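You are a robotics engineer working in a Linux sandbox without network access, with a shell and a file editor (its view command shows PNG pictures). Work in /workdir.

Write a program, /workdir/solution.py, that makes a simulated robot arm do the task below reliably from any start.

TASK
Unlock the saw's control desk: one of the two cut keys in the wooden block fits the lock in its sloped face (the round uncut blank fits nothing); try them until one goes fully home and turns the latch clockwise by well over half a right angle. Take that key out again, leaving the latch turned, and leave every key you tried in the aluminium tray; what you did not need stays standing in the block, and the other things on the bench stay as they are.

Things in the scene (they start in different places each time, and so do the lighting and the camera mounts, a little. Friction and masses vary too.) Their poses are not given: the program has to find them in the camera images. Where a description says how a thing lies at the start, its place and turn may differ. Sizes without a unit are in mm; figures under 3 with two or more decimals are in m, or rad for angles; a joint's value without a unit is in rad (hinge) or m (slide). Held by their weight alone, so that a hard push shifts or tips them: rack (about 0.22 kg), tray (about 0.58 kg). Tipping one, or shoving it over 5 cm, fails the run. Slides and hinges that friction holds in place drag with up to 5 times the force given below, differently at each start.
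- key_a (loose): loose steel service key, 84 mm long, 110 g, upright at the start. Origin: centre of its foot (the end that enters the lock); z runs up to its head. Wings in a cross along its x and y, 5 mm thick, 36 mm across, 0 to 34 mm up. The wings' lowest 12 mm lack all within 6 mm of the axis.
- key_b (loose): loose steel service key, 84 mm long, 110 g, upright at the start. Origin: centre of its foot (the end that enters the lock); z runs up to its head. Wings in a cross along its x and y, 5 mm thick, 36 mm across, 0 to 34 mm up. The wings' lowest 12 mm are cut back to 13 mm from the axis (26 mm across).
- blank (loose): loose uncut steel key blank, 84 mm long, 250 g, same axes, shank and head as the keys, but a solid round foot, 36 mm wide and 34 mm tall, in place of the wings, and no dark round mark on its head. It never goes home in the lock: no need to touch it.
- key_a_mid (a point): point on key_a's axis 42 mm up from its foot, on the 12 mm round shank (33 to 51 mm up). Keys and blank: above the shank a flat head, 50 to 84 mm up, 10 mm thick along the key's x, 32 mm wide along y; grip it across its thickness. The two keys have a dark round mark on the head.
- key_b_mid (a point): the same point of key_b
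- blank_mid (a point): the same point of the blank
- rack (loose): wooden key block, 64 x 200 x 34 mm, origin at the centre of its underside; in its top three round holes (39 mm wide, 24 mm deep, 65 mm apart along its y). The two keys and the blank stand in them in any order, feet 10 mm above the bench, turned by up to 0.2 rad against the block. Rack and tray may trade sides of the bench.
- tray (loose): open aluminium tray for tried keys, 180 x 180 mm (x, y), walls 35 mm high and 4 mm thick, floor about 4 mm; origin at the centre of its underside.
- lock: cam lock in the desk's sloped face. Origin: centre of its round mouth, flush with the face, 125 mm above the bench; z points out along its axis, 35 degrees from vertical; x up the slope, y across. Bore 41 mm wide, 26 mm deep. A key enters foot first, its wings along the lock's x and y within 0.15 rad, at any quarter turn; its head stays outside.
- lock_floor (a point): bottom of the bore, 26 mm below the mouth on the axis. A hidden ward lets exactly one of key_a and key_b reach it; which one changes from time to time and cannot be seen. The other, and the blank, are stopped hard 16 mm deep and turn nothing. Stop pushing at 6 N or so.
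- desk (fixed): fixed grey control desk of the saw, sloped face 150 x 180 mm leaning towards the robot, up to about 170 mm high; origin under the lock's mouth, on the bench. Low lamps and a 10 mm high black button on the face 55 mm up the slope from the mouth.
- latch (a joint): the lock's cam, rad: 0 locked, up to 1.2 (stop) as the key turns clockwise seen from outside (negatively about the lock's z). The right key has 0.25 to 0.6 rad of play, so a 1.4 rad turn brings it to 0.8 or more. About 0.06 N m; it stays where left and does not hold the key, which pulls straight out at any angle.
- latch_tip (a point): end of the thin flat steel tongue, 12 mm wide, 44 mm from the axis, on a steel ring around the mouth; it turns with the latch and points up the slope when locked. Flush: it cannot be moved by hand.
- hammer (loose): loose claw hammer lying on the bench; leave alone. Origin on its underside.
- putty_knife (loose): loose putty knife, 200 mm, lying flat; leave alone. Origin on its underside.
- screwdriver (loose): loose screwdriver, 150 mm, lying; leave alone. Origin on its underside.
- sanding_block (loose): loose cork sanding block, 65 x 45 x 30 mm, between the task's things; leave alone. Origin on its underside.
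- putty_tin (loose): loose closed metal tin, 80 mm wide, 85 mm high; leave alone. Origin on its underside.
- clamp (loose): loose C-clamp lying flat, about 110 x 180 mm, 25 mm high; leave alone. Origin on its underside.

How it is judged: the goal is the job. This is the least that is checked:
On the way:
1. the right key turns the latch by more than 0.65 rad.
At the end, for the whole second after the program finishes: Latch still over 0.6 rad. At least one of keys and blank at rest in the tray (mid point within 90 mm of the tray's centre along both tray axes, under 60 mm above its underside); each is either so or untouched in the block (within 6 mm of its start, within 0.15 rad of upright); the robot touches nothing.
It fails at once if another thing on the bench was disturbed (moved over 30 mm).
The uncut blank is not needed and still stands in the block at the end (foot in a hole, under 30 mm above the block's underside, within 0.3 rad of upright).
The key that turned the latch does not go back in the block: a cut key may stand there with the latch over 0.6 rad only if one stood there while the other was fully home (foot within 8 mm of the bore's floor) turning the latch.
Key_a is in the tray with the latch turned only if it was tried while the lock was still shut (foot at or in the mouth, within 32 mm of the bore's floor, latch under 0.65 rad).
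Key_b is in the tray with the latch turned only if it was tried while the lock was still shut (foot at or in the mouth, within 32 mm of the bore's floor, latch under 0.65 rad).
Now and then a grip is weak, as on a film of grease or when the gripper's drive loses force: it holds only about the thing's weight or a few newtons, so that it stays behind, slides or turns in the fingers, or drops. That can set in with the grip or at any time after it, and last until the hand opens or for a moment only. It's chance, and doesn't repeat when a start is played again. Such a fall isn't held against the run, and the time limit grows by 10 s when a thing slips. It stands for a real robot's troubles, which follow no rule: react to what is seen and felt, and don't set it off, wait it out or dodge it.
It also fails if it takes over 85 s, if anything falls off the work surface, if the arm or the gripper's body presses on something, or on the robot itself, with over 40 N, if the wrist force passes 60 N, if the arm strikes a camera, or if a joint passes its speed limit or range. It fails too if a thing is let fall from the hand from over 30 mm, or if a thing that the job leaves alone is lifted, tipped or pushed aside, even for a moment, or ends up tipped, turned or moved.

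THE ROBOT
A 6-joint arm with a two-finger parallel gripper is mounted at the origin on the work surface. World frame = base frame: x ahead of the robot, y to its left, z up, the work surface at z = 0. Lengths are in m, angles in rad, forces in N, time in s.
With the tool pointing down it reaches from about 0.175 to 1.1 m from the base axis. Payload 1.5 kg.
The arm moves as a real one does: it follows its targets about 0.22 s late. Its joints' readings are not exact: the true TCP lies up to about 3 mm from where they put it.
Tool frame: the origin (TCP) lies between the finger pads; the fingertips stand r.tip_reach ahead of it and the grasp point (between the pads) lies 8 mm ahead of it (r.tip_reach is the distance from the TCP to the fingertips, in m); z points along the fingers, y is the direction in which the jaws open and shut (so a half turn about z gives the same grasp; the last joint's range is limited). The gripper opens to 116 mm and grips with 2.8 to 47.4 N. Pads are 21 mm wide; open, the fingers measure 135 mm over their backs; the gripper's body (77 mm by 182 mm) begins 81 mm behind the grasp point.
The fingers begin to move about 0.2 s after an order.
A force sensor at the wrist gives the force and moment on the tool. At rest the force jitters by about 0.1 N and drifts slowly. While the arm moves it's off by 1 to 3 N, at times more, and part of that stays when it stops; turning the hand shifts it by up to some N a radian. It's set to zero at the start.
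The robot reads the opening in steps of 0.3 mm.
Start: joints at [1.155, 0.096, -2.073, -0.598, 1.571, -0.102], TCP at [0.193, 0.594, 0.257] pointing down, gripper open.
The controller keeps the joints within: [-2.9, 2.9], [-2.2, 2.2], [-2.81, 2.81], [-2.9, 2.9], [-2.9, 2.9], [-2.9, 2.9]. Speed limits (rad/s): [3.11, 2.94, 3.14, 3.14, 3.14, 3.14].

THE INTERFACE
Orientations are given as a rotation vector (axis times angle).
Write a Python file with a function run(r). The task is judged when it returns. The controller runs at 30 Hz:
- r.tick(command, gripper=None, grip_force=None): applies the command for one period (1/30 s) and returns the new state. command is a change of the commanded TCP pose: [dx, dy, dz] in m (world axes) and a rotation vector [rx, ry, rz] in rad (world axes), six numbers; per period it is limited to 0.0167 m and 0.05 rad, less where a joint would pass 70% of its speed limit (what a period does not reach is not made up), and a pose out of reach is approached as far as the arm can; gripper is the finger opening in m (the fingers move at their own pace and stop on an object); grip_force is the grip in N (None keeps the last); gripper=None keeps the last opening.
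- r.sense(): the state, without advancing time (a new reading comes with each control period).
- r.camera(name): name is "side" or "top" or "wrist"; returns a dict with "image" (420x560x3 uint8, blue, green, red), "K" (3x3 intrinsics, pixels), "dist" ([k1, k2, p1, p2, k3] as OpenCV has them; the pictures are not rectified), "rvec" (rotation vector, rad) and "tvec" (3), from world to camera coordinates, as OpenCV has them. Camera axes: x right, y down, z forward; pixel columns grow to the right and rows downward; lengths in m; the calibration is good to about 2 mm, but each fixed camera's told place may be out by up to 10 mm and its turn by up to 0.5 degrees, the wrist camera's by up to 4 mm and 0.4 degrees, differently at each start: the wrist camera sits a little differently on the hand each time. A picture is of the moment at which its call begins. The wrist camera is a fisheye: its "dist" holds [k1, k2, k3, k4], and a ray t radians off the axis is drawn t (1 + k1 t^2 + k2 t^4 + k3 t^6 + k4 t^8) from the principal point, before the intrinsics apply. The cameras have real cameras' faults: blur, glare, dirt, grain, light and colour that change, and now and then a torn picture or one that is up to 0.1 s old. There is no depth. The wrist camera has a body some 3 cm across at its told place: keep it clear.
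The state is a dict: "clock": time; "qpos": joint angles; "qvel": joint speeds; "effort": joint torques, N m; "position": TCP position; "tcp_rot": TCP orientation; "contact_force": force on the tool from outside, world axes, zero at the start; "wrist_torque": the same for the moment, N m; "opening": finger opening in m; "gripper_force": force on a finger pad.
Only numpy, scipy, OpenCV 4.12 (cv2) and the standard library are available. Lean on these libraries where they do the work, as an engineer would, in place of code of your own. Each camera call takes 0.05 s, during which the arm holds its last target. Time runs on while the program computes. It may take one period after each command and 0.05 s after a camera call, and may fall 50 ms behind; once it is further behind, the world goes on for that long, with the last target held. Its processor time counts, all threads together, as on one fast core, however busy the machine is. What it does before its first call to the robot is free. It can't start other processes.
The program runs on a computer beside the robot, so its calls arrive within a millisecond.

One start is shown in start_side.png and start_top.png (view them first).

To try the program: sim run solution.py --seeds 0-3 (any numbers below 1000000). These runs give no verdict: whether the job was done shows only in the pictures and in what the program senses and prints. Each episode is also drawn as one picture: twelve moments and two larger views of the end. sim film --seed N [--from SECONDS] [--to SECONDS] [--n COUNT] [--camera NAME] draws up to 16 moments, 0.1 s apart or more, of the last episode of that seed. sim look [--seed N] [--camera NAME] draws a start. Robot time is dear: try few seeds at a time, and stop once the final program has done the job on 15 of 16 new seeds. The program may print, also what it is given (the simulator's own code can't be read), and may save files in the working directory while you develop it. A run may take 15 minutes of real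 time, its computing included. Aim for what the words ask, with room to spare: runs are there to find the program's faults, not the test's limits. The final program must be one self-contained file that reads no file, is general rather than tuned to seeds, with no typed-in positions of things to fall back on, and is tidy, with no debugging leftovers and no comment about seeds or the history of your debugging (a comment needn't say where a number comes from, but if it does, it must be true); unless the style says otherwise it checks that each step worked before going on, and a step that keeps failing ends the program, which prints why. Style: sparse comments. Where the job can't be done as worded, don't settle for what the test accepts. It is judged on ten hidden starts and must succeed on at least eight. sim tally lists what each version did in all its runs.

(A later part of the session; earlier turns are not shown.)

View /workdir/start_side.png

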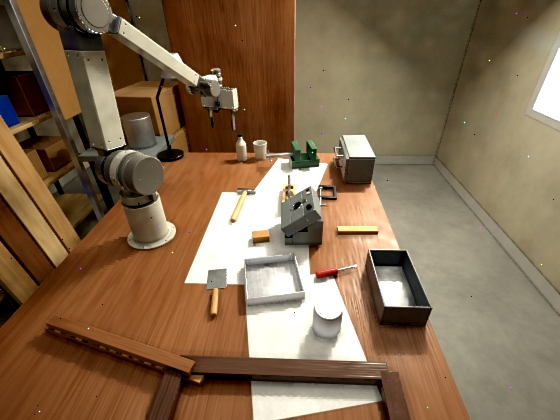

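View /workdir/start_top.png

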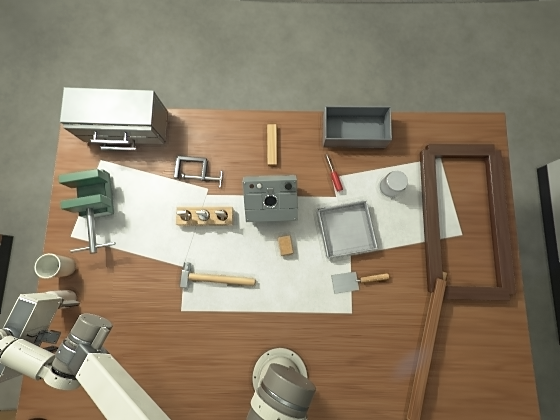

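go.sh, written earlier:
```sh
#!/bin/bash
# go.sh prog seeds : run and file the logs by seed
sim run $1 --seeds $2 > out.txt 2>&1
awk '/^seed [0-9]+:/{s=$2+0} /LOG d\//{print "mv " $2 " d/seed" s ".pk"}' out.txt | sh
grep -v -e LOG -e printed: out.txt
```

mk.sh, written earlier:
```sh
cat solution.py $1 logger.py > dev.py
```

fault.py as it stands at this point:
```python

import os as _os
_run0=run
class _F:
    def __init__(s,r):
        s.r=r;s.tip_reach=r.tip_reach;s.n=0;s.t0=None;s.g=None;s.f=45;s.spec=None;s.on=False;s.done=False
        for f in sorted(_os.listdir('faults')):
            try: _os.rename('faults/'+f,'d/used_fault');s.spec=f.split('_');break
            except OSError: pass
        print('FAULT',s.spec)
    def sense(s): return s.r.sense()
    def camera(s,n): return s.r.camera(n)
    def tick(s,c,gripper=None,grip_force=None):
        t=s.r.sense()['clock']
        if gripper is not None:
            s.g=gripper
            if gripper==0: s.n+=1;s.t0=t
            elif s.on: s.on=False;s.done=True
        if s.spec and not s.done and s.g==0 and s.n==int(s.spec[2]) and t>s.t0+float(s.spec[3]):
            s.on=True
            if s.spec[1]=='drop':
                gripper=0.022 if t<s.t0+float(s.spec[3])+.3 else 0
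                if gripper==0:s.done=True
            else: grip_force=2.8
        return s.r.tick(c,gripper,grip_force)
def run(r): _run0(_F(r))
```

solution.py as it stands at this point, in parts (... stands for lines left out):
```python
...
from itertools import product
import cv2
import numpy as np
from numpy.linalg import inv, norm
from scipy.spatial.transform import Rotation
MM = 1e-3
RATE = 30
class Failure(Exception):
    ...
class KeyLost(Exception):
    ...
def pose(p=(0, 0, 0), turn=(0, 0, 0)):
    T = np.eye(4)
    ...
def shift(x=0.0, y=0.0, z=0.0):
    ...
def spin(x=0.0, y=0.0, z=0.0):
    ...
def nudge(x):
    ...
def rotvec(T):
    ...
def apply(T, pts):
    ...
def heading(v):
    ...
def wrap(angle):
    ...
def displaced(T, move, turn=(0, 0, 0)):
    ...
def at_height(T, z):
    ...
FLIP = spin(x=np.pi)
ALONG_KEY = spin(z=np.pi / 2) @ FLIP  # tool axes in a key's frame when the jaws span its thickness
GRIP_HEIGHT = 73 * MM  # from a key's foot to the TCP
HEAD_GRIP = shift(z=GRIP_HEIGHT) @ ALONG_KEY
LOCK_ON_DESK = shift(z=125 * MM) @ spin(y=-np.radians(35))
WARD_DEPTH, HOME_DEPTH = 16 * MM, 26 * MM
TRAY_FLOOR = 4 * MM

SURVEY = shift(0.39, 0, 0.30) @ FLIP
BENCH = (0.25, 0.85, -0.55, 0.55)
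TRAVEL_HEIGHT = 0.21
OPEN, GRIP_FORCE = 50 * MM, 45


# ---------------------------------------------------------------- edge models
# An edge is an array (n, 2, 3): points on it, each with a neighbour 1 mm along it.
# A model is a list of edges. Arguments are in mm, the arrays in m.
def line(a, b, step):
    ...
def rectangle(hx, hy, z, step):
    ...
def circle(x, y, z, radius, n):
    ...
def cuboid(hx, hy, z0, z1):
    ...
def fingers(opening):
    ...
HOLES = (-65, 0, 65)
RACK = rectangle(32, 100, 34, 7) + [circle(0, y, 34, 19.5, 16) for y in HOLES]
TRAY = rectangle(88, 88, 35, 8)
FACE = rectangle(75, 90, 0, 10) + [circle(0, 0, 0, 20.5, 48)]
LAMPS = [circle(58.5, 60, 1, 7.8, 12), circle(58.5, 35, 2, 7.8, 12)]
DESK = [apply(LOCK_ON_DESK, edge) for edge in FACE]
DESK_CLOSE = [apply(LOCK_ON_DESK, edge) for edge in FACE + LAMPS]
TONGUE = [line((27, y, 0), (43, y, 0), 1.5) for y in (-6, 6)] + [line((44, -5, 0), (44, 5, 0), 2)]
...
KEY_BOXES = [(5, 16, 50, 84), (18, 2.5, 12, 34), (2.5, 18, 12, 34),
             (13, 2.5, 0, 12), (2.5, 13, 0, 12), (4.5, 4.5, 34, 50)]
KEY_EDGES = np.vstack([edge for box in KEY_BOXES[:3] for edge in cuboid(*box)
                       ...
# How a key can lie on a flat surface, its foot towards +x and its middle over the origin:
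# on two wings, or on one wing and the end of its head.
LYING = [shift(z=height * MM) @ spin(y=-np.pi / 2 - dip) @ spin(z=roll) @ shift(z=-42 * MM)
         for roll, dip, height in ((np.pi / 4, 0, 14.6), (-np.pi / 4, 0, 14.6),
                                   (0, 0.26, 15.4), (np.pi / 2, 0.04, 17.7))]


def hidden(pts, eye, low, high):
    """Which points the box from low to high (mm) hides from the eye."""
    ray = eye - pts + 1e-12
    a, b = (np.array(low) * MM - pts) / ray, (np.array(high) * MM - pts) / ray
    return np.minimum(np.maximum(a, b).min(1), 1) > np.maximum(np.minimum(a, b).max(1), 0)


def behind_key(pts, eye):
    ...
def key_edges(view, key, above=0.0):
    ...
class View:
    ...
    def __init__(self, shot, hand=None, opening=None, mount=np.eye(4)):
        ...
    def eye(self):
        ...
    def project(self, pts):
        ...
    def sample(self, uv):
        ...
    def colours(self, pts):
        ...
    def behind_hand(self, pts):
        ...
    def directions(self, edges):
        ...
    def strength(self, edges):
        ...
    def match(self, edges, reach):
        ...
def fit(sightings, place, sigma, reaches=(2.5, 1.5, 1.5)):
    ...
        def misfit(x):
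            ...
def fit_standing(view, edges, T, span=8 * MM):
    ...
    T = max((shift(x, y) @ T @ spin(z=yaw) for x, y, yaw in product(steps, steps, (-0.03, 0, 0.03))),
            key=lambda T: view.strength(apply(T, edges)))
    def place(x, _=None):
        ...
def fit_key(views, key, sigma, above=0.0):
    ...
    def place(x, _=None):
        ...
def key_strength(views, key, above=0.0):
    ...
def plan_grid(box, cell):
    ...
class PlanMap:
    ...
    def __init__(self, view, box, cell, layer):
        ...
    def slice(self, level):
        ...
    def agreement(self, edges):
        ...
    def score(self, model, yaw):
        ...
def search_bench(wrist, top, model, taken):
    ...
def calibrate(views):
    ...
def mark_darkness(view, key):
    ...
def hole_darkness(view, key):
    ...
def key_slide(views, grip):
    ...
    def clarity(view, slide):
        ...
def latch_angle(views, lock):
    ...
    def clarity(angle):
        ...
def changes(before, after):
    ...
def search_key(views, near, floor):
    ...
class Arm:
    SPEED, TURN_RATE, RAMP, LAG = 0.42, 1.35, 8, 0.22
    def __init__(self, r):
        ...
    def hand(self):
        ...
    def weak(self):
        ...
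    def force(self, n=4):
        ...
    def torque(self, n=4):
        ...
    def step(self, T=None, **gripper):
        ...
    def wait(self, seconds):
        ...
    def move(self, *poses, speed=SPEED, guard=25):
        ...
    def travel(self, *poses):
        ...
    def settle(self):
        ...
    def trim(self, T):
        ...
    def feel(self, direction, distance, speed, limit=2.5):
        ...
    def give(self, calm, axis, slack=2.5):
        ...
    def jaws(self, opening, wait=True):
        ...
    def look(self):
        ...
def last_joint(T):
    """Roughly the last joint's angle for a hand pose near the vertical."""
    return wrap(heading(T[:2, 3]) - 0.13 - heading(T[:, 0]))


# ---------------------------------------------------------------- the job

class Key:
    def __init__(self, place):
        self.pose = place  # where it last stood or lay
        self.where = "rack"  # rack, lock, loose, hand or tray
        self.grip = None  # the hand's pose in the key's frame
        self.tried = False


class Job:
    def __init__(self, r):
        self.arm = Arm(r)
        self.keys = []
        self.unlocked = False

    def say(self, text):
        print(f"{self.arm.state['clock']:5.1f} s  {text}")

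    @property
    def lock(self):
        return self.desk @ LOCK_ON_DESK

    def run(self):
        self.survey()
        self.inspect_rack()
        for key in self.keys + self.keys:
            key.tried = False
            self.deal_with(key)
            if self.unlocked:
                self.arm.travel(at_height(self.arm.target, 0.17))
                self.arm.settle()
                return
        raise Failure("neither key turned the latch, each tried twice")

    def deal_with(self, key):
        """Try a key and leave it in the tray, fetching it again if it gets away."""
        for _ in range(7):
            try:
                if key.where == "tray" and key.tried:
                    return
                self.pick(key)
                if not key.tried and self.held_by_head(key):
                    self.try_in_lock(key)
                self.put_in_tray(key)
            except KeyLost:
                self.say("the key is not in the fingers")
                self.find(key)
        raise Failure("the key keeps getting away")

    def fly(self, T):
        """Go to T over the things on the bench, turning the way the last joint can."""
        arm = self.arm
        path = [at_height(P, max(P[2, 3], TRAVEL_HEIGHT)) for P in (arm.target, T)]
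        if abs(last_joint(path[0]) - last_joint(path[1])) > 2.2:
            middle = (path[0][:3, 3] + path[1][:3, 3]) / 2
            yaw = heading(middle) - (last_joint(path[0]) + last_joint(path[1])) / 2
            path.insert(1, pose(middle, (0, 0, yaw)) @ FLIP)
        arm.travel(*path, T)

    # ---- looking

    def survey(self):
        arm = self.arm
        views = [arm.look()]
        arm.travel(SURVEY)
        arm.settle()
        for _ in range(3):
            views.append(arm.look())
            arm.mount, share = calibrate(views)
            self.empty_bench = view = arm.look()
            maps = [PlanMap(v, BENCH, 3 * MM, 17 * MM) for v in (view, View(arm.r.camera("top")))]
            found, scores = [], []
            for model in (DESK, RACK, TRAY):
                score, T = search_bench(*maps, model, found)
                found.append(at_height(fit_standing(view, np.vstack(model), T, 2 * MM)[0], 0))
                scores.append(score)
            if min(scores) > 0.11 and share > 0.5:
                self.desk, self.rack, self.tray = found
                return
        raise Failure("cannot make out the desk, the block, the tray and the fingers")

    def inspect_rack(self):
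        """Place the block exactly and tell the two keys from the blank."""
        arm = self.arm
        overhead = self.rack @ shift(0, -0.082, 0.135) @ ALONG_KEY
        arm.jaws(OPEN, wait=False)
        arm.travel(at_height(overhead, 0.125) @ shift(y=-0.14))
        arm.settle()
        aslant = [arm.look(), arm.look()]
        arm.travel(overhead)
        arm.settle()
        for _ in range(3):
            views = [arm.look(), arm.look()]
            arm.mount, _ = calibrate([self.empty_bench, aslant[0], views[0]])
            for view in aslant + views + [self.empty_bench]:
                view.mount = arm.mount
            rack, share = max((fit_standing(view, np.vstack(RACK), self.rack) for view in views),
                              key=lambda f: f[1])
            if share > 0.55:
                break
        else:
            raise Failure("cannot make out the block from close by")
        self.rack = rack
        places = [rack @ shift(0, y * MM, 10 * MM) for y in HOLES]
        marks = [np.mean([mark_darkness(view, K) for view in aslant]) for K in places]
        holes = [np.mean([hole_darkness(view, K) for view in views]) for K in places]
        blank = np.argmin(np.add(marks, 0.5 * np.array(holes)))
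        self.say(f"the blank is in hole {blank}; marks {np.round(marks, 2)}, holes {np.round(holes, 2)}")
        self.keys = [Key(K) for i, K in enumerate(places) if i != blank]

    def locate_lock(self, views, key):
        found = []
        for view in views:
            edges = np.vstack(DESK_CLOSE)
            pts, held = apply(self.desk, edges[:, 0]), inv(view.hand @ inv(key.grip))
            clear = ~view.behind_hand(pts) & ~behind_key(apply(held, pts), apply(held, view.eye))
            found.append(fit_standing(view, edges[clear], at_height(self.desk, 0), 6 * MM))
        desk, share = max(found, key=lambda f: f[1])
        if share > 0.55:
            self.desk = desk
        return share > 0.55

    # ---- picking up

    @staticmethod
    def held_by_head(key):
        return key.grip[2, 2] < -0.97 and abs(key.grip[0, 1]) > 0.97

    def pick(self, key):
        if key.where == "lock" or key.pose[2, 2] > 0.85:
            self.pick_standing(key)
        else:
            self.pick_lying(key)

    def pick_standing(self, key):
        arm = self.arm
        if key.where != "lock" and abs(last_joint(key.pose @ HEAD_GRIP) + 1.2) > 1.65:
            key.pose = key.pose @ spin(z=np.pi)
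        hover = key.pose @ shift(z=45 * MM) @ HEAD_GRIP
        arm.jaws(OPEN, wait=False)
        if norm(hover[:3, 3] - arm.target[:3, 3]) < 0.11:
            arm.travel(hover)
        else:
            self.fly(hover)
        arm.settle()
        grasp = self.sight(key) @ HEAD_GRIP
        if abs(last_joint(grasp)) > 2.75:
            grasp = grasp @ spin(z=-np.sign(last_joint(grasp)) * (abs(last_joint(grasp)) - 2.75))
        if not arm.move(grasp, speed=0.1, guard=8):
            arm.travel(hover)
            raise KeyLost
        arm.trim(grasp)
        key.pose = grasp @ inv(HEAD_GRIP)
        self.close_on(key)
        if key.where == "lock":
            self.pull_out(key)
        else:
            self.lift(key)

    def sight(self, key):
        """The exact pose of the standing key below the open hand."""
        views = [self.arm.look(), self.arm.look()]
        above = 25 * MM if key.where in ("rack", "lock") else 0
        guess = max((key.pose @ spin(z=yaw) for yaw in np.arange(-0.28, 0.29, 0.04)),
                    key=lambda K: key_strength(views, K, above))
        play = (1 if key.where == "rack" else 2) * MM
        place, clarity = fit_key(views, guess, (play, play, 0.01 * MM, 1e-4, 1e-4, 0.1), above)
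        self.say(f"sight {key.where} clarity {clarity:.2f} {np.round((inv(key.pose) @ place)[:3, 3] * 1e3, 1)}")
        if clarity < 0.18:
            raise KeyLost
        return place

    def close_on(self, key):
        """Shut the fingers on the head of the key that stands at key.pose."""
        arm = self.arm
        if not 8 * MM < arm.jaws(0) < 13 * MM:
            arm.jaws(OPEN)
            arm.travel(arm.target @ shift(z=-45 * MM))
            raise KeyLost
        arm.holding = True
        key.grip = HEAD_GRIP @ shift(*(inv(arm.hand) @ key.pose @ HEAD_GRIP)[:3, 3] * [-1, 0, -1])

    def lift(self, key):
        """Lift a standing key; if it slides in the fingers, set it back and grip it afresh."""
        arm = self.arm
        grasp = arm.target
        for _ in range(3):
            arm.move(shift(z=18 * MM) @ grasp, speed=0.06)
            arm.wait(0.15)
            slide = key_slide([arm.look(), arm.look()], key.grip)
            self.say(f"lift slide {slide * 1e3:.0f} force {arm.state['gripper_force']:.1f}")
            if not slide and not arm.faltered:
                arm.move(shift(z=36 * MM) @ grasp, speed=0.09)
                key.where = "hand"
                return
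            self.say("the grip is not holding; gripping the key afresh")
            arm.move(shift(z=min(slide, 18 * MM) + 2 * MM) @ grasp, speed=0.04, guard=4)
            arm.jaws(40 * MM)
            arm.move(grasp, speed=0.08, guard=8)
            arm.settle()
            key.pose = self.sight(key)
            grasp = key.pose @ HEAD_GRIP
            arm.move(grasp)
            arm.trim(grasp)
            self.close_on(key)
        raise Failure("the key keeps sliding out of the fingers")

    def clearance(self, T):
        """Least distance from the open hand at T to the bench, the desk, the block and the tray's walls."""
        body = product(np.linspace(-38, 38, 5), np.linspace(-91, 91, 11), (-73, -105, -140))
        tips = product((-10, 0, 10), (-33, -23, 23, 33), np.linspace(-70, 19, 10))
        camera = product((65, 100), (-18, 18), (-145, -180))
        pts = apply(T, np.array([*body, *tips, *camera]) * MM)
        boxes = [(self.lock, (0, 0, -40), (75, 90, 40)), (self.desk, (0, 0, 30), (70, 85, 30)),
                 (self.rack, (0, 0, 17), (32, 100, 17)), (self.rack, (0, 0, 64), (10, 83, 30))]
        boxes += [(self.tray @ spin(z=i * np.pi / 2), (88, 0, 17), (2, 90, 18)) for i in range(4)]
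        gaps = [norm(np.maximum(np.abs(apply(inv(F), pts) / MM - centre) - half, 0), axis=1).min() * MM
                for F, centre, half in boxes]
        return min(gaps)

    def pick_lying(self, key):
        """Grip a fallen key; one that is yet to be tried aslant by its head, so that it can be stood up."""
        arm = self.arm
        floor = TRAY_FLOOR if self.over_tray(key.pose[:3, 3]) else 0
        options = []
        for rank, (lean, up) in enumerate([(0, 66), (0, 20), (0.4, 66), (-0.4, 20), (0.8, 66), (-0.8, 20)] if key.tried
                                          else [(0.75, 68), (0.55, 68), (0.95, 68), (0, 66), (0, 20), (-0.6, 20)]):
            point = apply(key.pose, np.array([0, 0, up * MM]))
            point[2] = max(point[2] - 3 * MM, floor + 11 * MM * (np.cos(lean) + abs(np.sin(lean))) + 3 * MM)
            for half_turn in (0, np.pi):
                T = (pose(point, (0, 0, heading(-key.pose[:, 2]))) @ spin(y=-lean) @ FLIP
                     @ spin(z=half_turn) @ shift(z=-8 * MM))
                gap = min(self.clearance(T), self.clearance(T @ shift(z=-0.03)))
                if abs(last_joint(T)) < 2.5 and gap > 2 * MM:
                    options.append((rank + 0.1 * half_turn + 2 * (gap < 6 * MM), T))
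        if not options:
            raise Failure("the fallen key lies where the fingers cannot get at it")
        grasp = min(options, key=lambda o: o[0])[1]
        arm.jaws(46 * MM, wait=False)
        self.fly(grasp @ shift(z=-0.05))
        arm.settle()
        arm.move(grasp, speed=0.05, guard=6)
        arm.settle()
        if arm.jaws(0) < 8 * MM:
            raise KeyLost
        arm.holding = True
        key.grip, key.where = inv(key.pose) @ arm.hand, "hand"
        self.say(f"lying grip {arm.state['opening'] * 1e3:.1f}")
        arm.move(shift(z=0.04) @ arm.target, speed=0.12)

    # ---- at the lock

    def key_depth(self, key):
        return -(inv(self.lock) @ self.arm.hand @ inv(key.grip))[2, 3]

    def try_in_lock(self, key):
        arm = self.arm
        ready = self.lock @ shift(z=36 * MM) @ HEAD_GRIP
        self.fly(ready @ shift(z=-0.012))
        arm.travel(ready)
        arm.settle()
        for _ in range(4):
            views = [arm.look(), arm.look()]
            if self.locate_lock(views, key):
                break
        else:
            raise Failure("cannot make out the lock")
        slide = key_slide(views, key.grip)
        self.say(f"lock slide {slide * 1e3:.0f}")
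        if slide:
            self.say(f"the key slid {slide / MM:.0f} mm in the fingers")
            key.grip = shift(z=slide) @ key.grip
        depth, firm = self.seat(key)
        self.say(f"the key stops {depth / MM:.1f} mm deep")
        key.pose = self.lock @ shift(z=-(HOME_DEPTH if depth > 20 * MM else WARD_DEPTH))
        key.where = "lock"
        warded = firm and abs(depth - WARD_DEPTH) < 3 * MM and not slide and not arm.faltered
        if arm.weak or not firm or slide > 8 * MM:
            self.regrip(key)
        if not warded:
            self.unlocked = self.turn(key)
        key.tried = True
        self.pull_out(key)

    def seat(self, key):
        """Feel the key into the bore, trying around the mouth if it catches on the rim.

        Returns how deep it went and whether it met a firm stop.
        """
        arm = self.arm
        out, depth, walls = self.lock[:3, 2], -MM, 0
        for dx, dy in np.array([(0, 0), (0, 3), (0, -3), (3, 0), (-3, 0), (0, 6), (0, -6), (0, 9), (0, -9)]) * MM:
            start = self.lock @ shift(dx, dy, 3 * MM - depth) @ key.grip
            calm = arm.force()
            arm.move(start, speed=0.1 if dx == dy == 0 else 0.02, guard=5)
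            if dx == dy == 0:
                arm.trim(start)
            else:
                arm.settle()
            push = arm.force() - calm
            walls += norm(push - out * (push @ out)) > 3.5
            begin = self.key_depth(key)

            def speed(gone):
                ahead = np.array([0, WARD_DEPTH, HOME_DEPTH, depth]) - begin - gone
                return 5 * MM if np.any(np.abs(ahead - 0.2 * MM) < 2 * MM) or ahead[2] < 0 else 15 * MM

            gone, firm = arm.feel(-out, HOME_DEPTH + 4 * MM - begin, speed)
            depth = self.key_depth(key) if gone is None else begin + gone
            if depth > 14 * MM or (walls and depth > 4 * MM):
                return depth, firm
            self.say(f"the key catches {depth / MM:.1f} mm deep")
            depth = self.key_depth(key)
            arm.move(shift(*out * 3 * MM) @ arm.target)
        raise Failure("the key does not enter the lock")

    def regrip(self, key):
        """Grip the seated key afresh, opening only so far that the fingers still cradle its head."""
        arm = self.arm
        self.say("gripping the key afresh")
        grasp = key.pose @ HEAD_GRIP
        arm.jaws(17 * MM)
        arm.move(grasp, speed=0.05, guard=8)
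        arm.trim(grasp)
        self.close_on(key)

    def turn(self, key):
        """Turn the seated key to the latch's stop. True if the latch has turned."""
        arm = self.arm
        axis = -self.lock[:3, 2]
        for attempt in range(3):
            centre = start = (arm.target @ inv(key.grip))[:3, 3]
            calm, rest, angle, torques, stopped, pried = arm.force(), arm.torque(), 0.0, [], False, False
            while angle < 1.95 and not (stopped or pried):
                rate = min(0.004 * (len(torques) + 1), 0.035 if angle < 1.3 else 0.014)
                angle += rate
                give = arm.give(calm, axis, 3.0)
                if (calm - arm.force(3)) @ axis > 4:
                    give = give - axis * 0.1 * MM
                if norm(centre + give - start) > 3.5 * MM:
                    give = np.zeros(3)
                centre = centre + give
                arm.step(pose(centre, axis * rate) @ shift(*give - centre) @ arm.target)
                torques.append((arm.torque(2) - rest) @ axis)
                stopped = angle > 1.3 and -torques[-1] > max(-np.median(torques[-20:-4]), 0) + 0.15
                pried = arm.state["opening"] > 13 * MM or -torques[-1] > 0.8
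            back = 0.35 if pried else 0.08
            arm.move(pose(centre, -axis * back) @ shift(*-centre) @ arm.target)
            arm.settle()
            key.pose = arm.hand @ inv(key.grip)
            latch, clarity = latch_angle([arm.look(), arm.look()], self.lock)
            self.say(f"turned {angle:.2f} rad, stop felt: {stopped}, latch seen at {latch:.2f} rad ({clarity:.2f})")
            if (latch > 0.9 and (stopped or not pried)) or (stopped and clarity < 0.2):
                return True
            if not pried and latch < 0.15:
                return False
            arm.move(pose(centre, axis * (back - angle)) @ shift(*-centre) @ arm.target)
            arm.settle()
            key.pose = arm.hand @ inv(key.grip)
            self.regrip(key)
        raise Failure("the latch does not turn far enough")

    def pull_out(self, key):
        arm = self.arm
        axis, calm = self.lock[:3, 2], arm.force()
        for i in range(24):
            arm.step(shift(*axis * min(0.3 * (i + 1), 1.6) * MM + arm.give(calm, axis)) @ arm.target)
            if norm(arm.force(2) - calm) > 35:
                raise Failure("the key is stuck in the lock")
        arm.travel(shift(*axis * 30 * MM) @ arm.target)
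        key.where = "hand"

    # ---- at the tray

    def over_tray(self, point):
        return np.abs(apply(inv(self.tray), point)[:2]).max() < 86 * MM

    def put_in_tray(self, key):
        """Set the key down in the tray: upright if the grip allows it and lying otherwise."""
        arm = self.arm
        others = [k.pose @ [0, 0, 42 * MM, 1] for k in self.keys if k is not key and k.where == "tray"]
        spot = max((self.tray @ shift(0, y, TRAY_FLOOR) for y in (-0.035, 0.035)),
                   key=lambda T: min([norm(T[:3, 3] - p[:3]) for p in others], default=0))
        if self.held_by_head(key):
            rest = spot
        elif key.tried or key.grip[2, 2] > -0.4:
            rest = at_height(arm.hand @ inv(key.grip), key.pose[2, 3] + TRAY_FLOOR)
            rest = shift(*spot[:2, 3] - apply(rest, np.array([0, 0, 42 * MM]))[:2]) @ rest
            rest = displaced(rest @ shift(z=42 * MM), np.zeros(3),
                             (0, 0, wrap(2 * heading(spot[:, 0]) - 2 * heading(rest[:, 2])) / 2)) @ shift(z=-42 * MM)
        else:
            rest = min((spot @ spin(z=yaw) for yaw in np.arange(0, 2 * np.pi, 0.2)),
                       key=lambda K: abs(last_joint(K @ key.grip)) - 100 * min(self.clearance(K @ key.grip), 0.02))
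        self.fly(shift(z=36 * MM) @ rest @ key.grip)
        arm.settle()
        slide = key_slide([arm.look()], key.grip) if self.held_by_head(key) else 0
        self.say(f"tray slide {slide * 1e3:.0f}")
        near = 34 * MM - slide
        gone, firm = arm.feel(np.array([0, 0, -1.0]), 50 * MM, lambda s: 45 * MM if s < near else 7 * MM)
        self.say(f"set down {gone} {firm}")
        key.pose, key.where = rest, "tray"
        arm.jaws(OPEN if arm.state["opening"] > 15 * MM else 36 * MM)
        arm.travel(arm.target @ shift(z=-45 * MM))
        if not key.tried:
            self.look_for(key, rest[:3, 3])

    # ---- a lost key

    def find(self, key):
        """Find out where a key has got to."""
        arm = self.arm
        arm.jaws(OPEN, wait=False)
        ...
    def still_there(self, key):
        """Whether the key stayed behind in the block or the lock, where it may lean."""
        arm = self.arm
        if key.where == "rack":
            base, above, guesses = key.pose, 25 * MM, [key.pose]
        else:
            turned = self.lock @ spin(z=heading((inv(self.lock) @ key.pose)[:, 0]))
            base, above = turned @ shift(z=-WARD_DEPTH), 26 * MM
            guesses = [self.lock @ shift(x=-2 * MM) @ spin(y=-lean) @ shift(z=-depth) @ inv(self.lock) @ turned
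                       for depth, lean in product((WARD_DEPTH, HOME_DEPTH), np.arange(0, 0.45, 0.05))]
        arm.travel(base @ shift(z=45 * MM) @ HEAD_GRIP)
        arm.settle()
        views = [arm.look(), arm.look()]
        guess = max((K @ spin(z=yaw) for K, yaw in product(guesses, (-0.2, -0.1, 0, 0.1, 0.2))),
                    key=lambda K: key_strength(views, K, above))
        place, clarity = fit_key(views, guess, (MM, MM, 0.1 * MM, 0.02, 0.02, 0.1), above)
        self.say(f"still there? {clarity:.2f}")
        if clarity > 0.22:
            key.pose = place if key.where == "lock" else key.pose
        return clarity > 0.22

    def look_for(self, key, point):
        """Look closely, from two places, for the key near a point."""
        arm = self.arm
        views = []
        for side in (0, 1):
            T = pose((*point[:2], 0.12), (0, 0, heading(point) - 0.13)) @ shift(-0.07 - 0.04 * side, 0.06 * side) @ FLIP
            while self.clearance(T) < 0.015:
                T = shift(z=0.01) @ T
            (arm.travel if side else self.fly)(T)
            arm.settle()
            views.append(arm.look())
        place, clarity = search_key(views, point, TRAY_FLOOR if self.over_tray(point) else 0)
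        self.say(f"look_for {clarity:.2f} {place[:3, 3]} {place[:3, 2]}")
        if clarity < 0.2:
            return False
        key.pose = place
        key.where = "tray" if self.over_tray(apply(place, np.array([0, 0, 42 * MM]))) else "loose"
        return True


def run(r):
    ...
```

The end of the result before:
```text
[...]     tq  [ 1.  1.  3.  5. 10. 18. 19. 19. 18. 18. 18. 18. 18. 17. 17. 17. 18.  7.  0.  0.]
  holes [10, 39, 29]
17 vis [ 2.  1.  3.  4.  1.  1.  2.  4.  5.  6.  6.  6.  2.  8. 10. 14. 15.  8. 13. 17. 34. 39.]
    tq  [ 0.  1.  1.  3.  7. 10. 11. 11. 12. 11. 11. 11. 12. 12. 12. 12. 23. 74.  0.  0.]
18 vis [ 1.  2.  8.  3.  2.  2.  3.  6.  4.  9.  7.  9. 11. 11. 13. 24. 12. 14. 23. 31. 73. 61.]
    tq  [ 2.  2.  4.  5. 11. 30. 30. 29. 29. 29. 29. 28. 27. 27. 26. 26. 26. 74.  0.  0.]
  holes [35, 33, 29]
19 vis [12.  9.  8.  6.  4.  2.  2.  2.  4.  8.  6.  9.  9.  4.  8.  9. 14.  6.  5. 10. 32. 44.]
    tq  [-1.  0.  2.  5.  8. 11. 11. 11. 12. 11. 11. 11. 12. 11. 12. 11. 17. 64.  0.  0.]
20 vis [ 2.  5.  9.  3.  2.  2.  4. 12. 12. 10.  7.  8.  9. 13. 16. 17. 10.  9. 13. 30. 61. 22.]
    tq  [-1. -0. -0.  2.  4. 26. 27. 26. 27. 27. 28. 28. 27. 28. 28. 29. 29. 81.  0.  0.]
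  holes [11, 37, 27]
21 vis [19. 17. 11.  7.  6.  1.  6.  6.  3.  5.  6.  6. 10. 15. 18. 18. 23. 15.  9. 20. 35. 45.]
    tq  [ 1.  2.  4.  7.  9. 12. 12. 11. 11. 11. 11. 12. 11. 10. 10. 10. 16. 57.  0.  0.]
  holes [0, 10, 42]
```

```bash
cd /workdir; cat > e4.py <<'E'
exec(open('ed.py').read())
rep("TRAVEL_HEIGHT = 0.21","TRAVEL_HEIGHT = 0.22")
rep('''        self.tried = False


class Job''','''        self.tried = False
        self.doubtful = False  # its seat in the fingers is too uncertain to judge it by depth alone


class Job''')
rep('''            key.tried = False
            self.deal_with(key)
''','''            key.doubtful, key.tried = key.tried, False
            self.deal_with(key)
''')
rep('''                self.say("the key is not in the fingers")
''','''                self.say("the key is not where it should be")
                key.doubtful = True
''')
rep('''        self.keys = [Key(K)''','''        self.blank = places[blank]
        self.keys = [Key(K)''')
rep('''            arm.travel(arm.target @ shift(z=-45 * MM))
            raise KeyLost
''','''            arm.travel(arm.target @ shift(z=-45 * MM))
            key.where = "loose"
            raise KeyLost
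''')
between("    def clearance(self","    # ---- at the lock",'''    def clearance(self, T, opening=OPEN):
        """Least distance from the hand at T to the desk, the block with its keys, and the tray's walls."""
        o = opening / MM / 2
        body = product(np.linspace(-38, 38, 5), np.linspace(-91, 91, 11), (-73, -105, -140))
        tips = product((-10, 0, 10), (-o - 10, -o, o, o + 10), np.linspace(-70, 19, 14))
        camera = product((65, 100), (-18, 18), (-145, -180))
        pts = apply(T, np.array([*body, *tips, *camera]) * MM)
        boxes = [(self.lock, (0, 0, -40), (75, 90, 40)), (self.desk, (0, 0, 30), (70, 85, 30)),
                 (self.lock, (55, -60, 5), (14, 14, 5)), (self.rack, (0, 0, 17), (32, 100, 17))]
        boxes += [(K, (0, 0, 42), (10, 18, 42))
                  for K in [self.blank] + [k.pose for k in self.keys if k.where == "rack"]]
        boxes += [(self.tray @ spin(z=i * np.pi / 2), (88, 0, 17), (2, 90, 18)) for i in range(4)]
        return MM * min(norm(np.maximum(np.abs(apply(inv(F), pts) / MM - centre) - half, 0), axis=1).min()
                        for F, centre, half in boxes)

    def lying_grasps(self, key):
        """Hand poses and openings for a fallen key, best first.

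        A key that is yet to be tried is best taken aslant by its head, so that it can be stood up.
        """
        floor = TRAY_FLOOR if self.over_tray(key.pose[:3, 3]) else 0
        ways = [] if key.tried else [(68, lean, False) for lean in (0.75, 0.6, 0.95)]
        ways += [(66, 0, False), (20, 0, False)] + [(42, lean, True) for lean in (0, 0.35, -0.35, 0.7, -0.7)]
        ways += [(66, 0.4, False), (20, -0.4, False), (66, 0.8, False), (20, -0.8, False)]
        for (along, lean, endwise), half_turn in product(ways, (0, np.pi)):
            point = apply(key.pose, np.array([0, 0, along * MM]))
            point[2] = max(point[2] - 3 * MM, floor + 11 * MM * (np.cos(lean) + abs(np.sin(lean))) + 3 * MM)
            over = pose(point, (0, 0, heading(-key.pose[:, 2]) + endwise * np.pi / 2))
            yield over @ spin(y=-lean) @ FLIP @ spin(z=half_turn) @ shift(z=-8 * MM), (100 if endwise else 46) * MM

    def pick_lying(self, key):
        arm = self.arm
        options = [(T, opening, min(self.clearance(T @ shift(z=-back), opening) for back in (0, 0.025, 0.05)))
                   for T, opening in self.lying_grasps(key) if abs(last_joint(T)) < 2.45]
        grasp, opening, gap = max(options, key=lambda o: min(o[2], 6 * MM))
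        if gap < MM:
            raise Failure("the fallen key lies where the fingers cannot get at it")
        arm.jaws(opening, wait=False)
        self.fly(grasp @ shift(z=-0.05))
        arm.settle()
        arm.move(grasp, speed=0.06, guard=5)
        arm.settle()
        if arm.jaws(0) < 8 * MM:
            raise KeyLost
        arm.holding = True
        key.grip, key.where = inv(key.pose) @ arm.hand, "hand"
        self.say(f"lying grip {arm.state['opening'] * 1e3:.1f} gap {gap * 1e3:.0f} {np.round(key.grip[:3, 2], 2)}")
        arm.move(shift(z=0.01) @ arm.target @ shift(z=-0.04), speed=0.12)

''')
rep('''        depth, firm = self.seat(key)
''','''        key.pose, key.where = self.lock, "lock"
        depth, firm = self.seat(key)
''')
rep('''        key.where = "lock"
        warded = firm and abs(depth - WARD_DEPTH) < 3 * MM and not slide and not arm.faltered
''','''        warded = firm and abs(depth - WARD_DEPTH) < 3 * MM and not (slide or arm.faltered or key.doubtful)
''')
between("    def turn(self, key)","    def pull_out",'''    def turn(self, key):
        """Turn the seated key to the latch's stop. True if the latch turned, False if the key turns nothing."""
        arm = self.arm
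        axis = -self.lock[:3, 2]
        for _ in range(3):
            centre = start = (arm.target @ inv(key.grip))[:3, 3]
            calm, rest = arm.force(), arm.torque()
            angle, drags, stopped, pried = 0.0, [], False, False
            while angle < 1.95 and not (stopped or pried):
                rate = min(0.004 * (len(drags) + 1), 0.035 if angle < 1.4 else 0.014)
                angle += rate
                give = arm.give(calm, axis, 3.0)
                if (calm - arm.force(3)) @ axis > 4:
                    give = give - axis * 0.1 * MM
                if norm(centre + give - start) > 3.5 * MM:
                    give = np.zeros(3)
                arm.step(pose(centre + give, axis * rate) @ shift(*-centre) @ arm.target)
                centre = centre + give
                drags.append((rest - arm.torque(2)) @ axis)
                drag = np.median(drags[-20:])
                stopped = angle > 1.4 and drags[-1] > max(drag, 0) + 0.15
                pried = arm.state["opening"] > 13 * MM or drags[-1] > 0.9
            back = min(angle, 0.35 if pried else 0.08)
            self.swivel(key, centre, -axis * back)
            latch, clarity = latch_angle([arm.look(), arm.look()], self.lock)
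            self.say(f"turned {angle:.2f} rad against {drag:.2f} N m, stop felt: {stopped}, "
                     f"tongue seen at {latch:.2f} rad")
            signs = sum([stopped, drag > 0.045, latch > 0.9])
            if (angle > 1.45 and signs >= 2) or (latch > 0.9 and clarity > 0.33):
                return True
            if not (pried or stopped):
                return False
            self.swivel(key, centre, -axis * min(angle - back, 0.3 + pried * 2))
            self.regrip(key)
        raise Failure("the latch does not turn far enough")

    def swivel(self, key, centre, turn):
        self.arm.move(pose(centre, turn) @ shift(*-centre) @ self.arm.target)
        self.arm.settle()
        roll = heading((inv(self.lock) @ self.arm.hand @ inv(key.grip))[:, 0])
        key.pose = pose(key.pose[:3, 3], rotvec(self.lock)) @ spin(z=roll)

''')
between("    def put_in_tray","    # ---- a lost key",'''    def resting_place(self, key):
        """Where the held key is to go: upright if the grip allows it, and otherwise lying as it lay."""
        others = [middle(k.pose) for k in self.keys if k is not key and k.where == "tray"]
        spots = [self.tray @ shift(0, y, TRAY_FLOOR) for y in (-0.035, 0.035)]
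        spot = max(spots, key=lambda T: min([norm(T[:3, 3] - p) for p in others], default=-norm(T[:2, 3])))
        if self.held_by_head(key):
            return spot
        yaws = np.arange(0, 2 * np.pi, np.pi / 12)
        if not key.tried and key.grip[2, 2] < -0.4 and self.arm.state["opening"] < 45 * MM:
            rests = [spot @ spin(z=yaw) for yaw in yaws]
        else:
            lying = shift(*[0, 0, 15 * MM] - middle(key.pose)) @ key.pose
            across = heading(spot[:, 0]) - heading(lying[:, 2])
            rests = [shift(*spot[:3, 3]) @ spin(z=across + yaw) @ lying for yaw in (0, np.pi)]
        return min(rests, key=lambda K: abs(last_joint(K @ key.grip))
                   - 100 * min(self.clearance(K @ key.grip), 0.02))

    def put_in_tray(self, key):
        arm = self.arm
        rest = self.resting_place(key)
        self.fly(shift(z=40 * MM) @ rest @ key.grip)
        arm.settle()
        slide = key_slide([arm.look()], key.grip) if self.held_by_head(key) else 4 * MM
        arm.feel(np.array([0, 0, -1.0]), 54 * MM, lambda gone: (36 if gone < 38 * MM - slide else 7) * MM)
        key.pose, key.where = rest, "tray"
        arm.jaws(arm.state["opening"] + (30 if self.held_by_head(key) else 20) * MM)
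        arm.travel(arm.target @ shift(z=-45 * MM))
        arm.settle()
        views = [arm.look(), arm.look()]
        place, clarity = fit_key(views, rest, [3 * MM, 3 * MM, MM, 0.02, 0.02, 0.15])
        self.say(f"placed clarity {clarity:.2f} {np.round((inv(rest) @ place)[:3, 3] * 1e3, 1)}")
        if clarity > 0.2 and (key.tried or (rest[2, 2] > 0.85 and clarity > 0.28)):
            key.pose = rest
        elif not self.look_for(key, middle(rest)):
            raise KeyLost

''')
rep('''def hidden(pts''','''def middle(key):
    return apply(key, np.array([0, 0, 42 * MM]))


def hidden(pts''')
rep('''self.over_tray(apply(place, np.array([0, 0, 42 * MM])))''','''self.over_tray(middle(place))''')
rep('''        place, clarity = search_key(views, point, TRAY_FLOOR if self.over_tray(point) else 0)
''','''        floors = [TRAY_FLOOR if self.over_tray(point) else 0]
        if np.all(np.abs(apply(inv(self.rack), point)[:2]) < (0.06, 0.13)):
            floors.append(34 * MM)
        place, clarity = max((search_key(views, point, floor) for floor in floors), key=lambda f: f[1])
''')
rep("if clarity < 0.2:\n            return False","if clarity < 0.23:\n            return False")
rep('''        key.pose = place
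        key.where = "tray"''','''        if place[2, 2] > 0.85:
            place = pose(place[:3, 3], (0, 0, heading(place[:, 0])))
        key.pose = place
        key.where = "tray"''')
rep('''        if key.where == "lock":
            self.pull_out(key)''','''        if key.where == "lock":
            self.swivel(key, key.pose[:3, 3], np.cross(key.pose[:3, 2], self.lock[:3, 2]))
            self.pull_out(key)''')
save()
E
python3 e4.py
python3 - <<'E'
s=open('/workdir/fault.py').read()
s=s.replace("            else: grip_force=2.8","""            elif s.spec[1]=='stay':
                gripper=0.02 if t<s.t0+float(s.spec[3])+1.0 else 0
                if gripper==0:s.done=True
            else: grip_force=2.8""").replace("s.n==int(s.spec[2])","s.n>=int(s.spec[2])")
open('/workdir/fault.py','w').write(s)
E
touch faults/{a_drop_1_2.5,b_drop_1_2.1,c_stay_1_12.1,d_drop_1_3.2}; sh mk.sh fault.py; ./go.sh dev.py 2-5
```

```text
seed 2: ran (82.98 s, 2.68 s of it while the program computed)
  peaks (forces smoothed over 0.04 s; joint_speed as a share of its limit): {'wrist_N': 22.84, 'joint_speed': 0.58}
    FAULT ['a', 'drop', '1', '2.5']
      6.2 s  the blank is in hole 1; marks [ 0.31 -0.01  0.31], holes [-4.25 -4.78 -4.17]
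      7.1 s  sight rack clarity 0.36 [-0.3  0.6 -0. ]
      9.9 s  lift slide 0 force 45.0
     11.7 s  the key is not where it should be
     13.8 s  candidate [0.544 0.14  0.015] 0.161
     16.3 s  look_for 0.34 [0.55453579 0.12337465 0.01302799] [-0.27507998  0.9614197   0.00177844]
     21.6 s  lying grip 26.8 gap 14 [-0.69 -0.72 -0.  ]
     29.3 s  placed clarity 0.35 [-0.9 -1.6 -0.1]
     32.1 s  look_for 0.33 [ 0.59073984 -0.29218403  0.01880928] [-0.99975868 -0.01579614 -0.0152662 ]
     37.2 s  lying grip 9.7 gap 19 [-0.52 -0.51 -0.68]
     43.6 s  placed clarity 0.11 [-0.7  0.2  0.4]
     46.5 s  look_for 0.25 [ 0.54970121 -0.29595183  0.00224214] [ 0.00474442 -0.00231499  0.99998607]
     49.0 s  sight tray clarity 0.26 [-0.5  0.2 -0. ]
     51.8 s  lift slide 16 force 9.1
     51.8 s  the grip is not holding; gripping the key afresh
     53.6 s  sight tray clarity 0.30 [-0.4 -1.7  0. ]
     55.7 s  lift slide 18 force 4.9
     55.7 s  the grip is not holding; gripping the key afresh
     57.5 s  sight tray clarity 0.28 [ 0.  -0.4  0. ]
     60.0 s  lift slide 0 force 45.0
     63.4 s  lock slide 0
     69.3 s  the key stops 28.2 mm deep
     72.8 s  turned 1.95 rad against 0.37 N m, stop felt: False, tongue seen at 1.20 rad
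     80.8 s  placed clarity 0.23 [ 1.8 -0.6  0. ]
     81.6 s  done: the latch is turned and the tried keys are in the tray
seed 3: ran (29.52 s, 0.53 s of it while the program computed)
  peaks (forces smoothed over 0.04 s; joint_speed as a share of its limit): {'wrist_N': 15.31, 'joint_speed': 0.61}
    FAULT ['c', 'stay', '1', '12.1']
      6.1 s  the blank is in hole 0; marks [0.   0.33 0.31], holes [-4.68 -3.83 -4.05]
      7.2 s  sight rack clarity 0.38 [-0.1  0.1 -0. ]
     10.1 s  lift slide 0 force 45.0
     12.5 s  lock slide 0
     18.2 s  the key stops 26.7 mm deep
     21.3 s  turned 1.75 rad against 0.11 N m, stop felt: True, tongue seen at 1.26 rad
     27.5 s  placed clarity 0.31 [-1.1 -2.5  0. ]
     28.2 s  done: the latch is turned and the tried keys are in the tray
seed 4: ran (70.75 s, 2.08 s of it while the program computed)
  peaks (forces smoothed over 0.04 s; joint_speed as a share of its limit): {'wrist_N': 9.12, 'joint_speed': 0.66}
    FAULT ['d', 'drop', '1', '3.2']
      6.3 s  the blank is in hole 1; marks [ 0.42 -0.01  0.42], holes [-4.1  -4.61 -3.98]
      7.2 s  sight rack clarity 0.41 [ 0.3  1.1 -0. ]
     10.0 s  lift slide 0 force 20.9
     10.0 s  the grip is not holding; gripping the key afresh
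     11.9 s  sight rack clarity 0.43 [-0.7  0.8 -0. ]
     14.3 s  lift slide 17 force 2.4
     14.3 s  the grip is not holding; gripping the key afresh
     16.2 s  sight rack clarity 0.39 [ 0.1  0.2 -0. ]
     18.5 s  lift slide 0 force 45.0
     21.0 s  lock slide 21
     21.0 s  the key slid 21 mm in the fingers
     21.1 s  the key is not where it should be
     21.8 s  still there? 0.16
     23.9 s  candidate [ 0.499 -0.04   0.015] 0.175
     26.4 s  look_for 0.46 [ 0.53519721 -0.03015939  0.01327181] [-0.92937039 -0.36856854 -0.02068581]
     32.1 s  lying grip 9.7 gap 22 [-0.49 -0.56 -0.67]
     39.6 s  placed clarity 0.10 [-0.2 -0.2  0. ]
     42.6 s  look_for 0.35 [ 0.52512535 -0.23716457  0.00260273] [ 3.98153644e-04 -5.79322994e-04  9.99999753e-01]
     45.1 s  sight tray clarity 0.35 [-0.4 -0.7  0. ]
     48.1 s  lift slide 0 force 44.9
     51.5 s  lock slide 0
     57.8 s  the key stops 29.2 mm deep
     61.0 s  turned 1.80 rad against 0.29 N m, stop felt: True, tongue seen at 1.14 rad
     68.6 s  placed clarity 0.37 [ 1.  -0.6  0. ]
     69.5 s  done: the latch is turned and the tried keys are in the tray
seed 5: stopped at 23.39 s: the force at the wrist passed 60 N (23.39 s, 1.88 s of it while the program computed)
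  peaks (forces smoothed over 0.04 s; joint_speed as a share of its limit): {'wrist_N': 75.66, 'joint_speed': 0.65}
    FAULT ['b', 'drop', '1', '2.1']
      6.0 s  the blank is in hole 0; marks [-0.    0.43  0.46], holes [-4.62 -3.85 -4.19]
      7.1 s  sight rack clarity 0.35 [ 0.6 -0.2 -0. ]
      9.9 s  lift slide 0 force 45.0
     11.3 s  the key is not where it should be
     13.3 s  candidate [ 0.466 -0.172  0.015] 0.019
     15.9 s  look_for 0.16 [ 0.46514191 -0.18859462  0.0195833 ] [ 0.99809671 -0.05298255 -0.0315565 ]
     15.9 s  candidate [0.799 0.512 0.015] 0.017
     20.4 s  look_for 0.31 [0.81213707 0.51394383 0.01497267] [-0.13929811  0.99012702  0.01563717]
seed 2 drawn, picture: /workdir/pics/film_44_2.png
seed 3 drawn, picture: /workdir/pics/film_44_3.png
seed 4 drawn, picture: /workdir/pics/film_44_4.png
seed 5 drawn, picture: /workdir/pics/film_44_5.png
4 run
```

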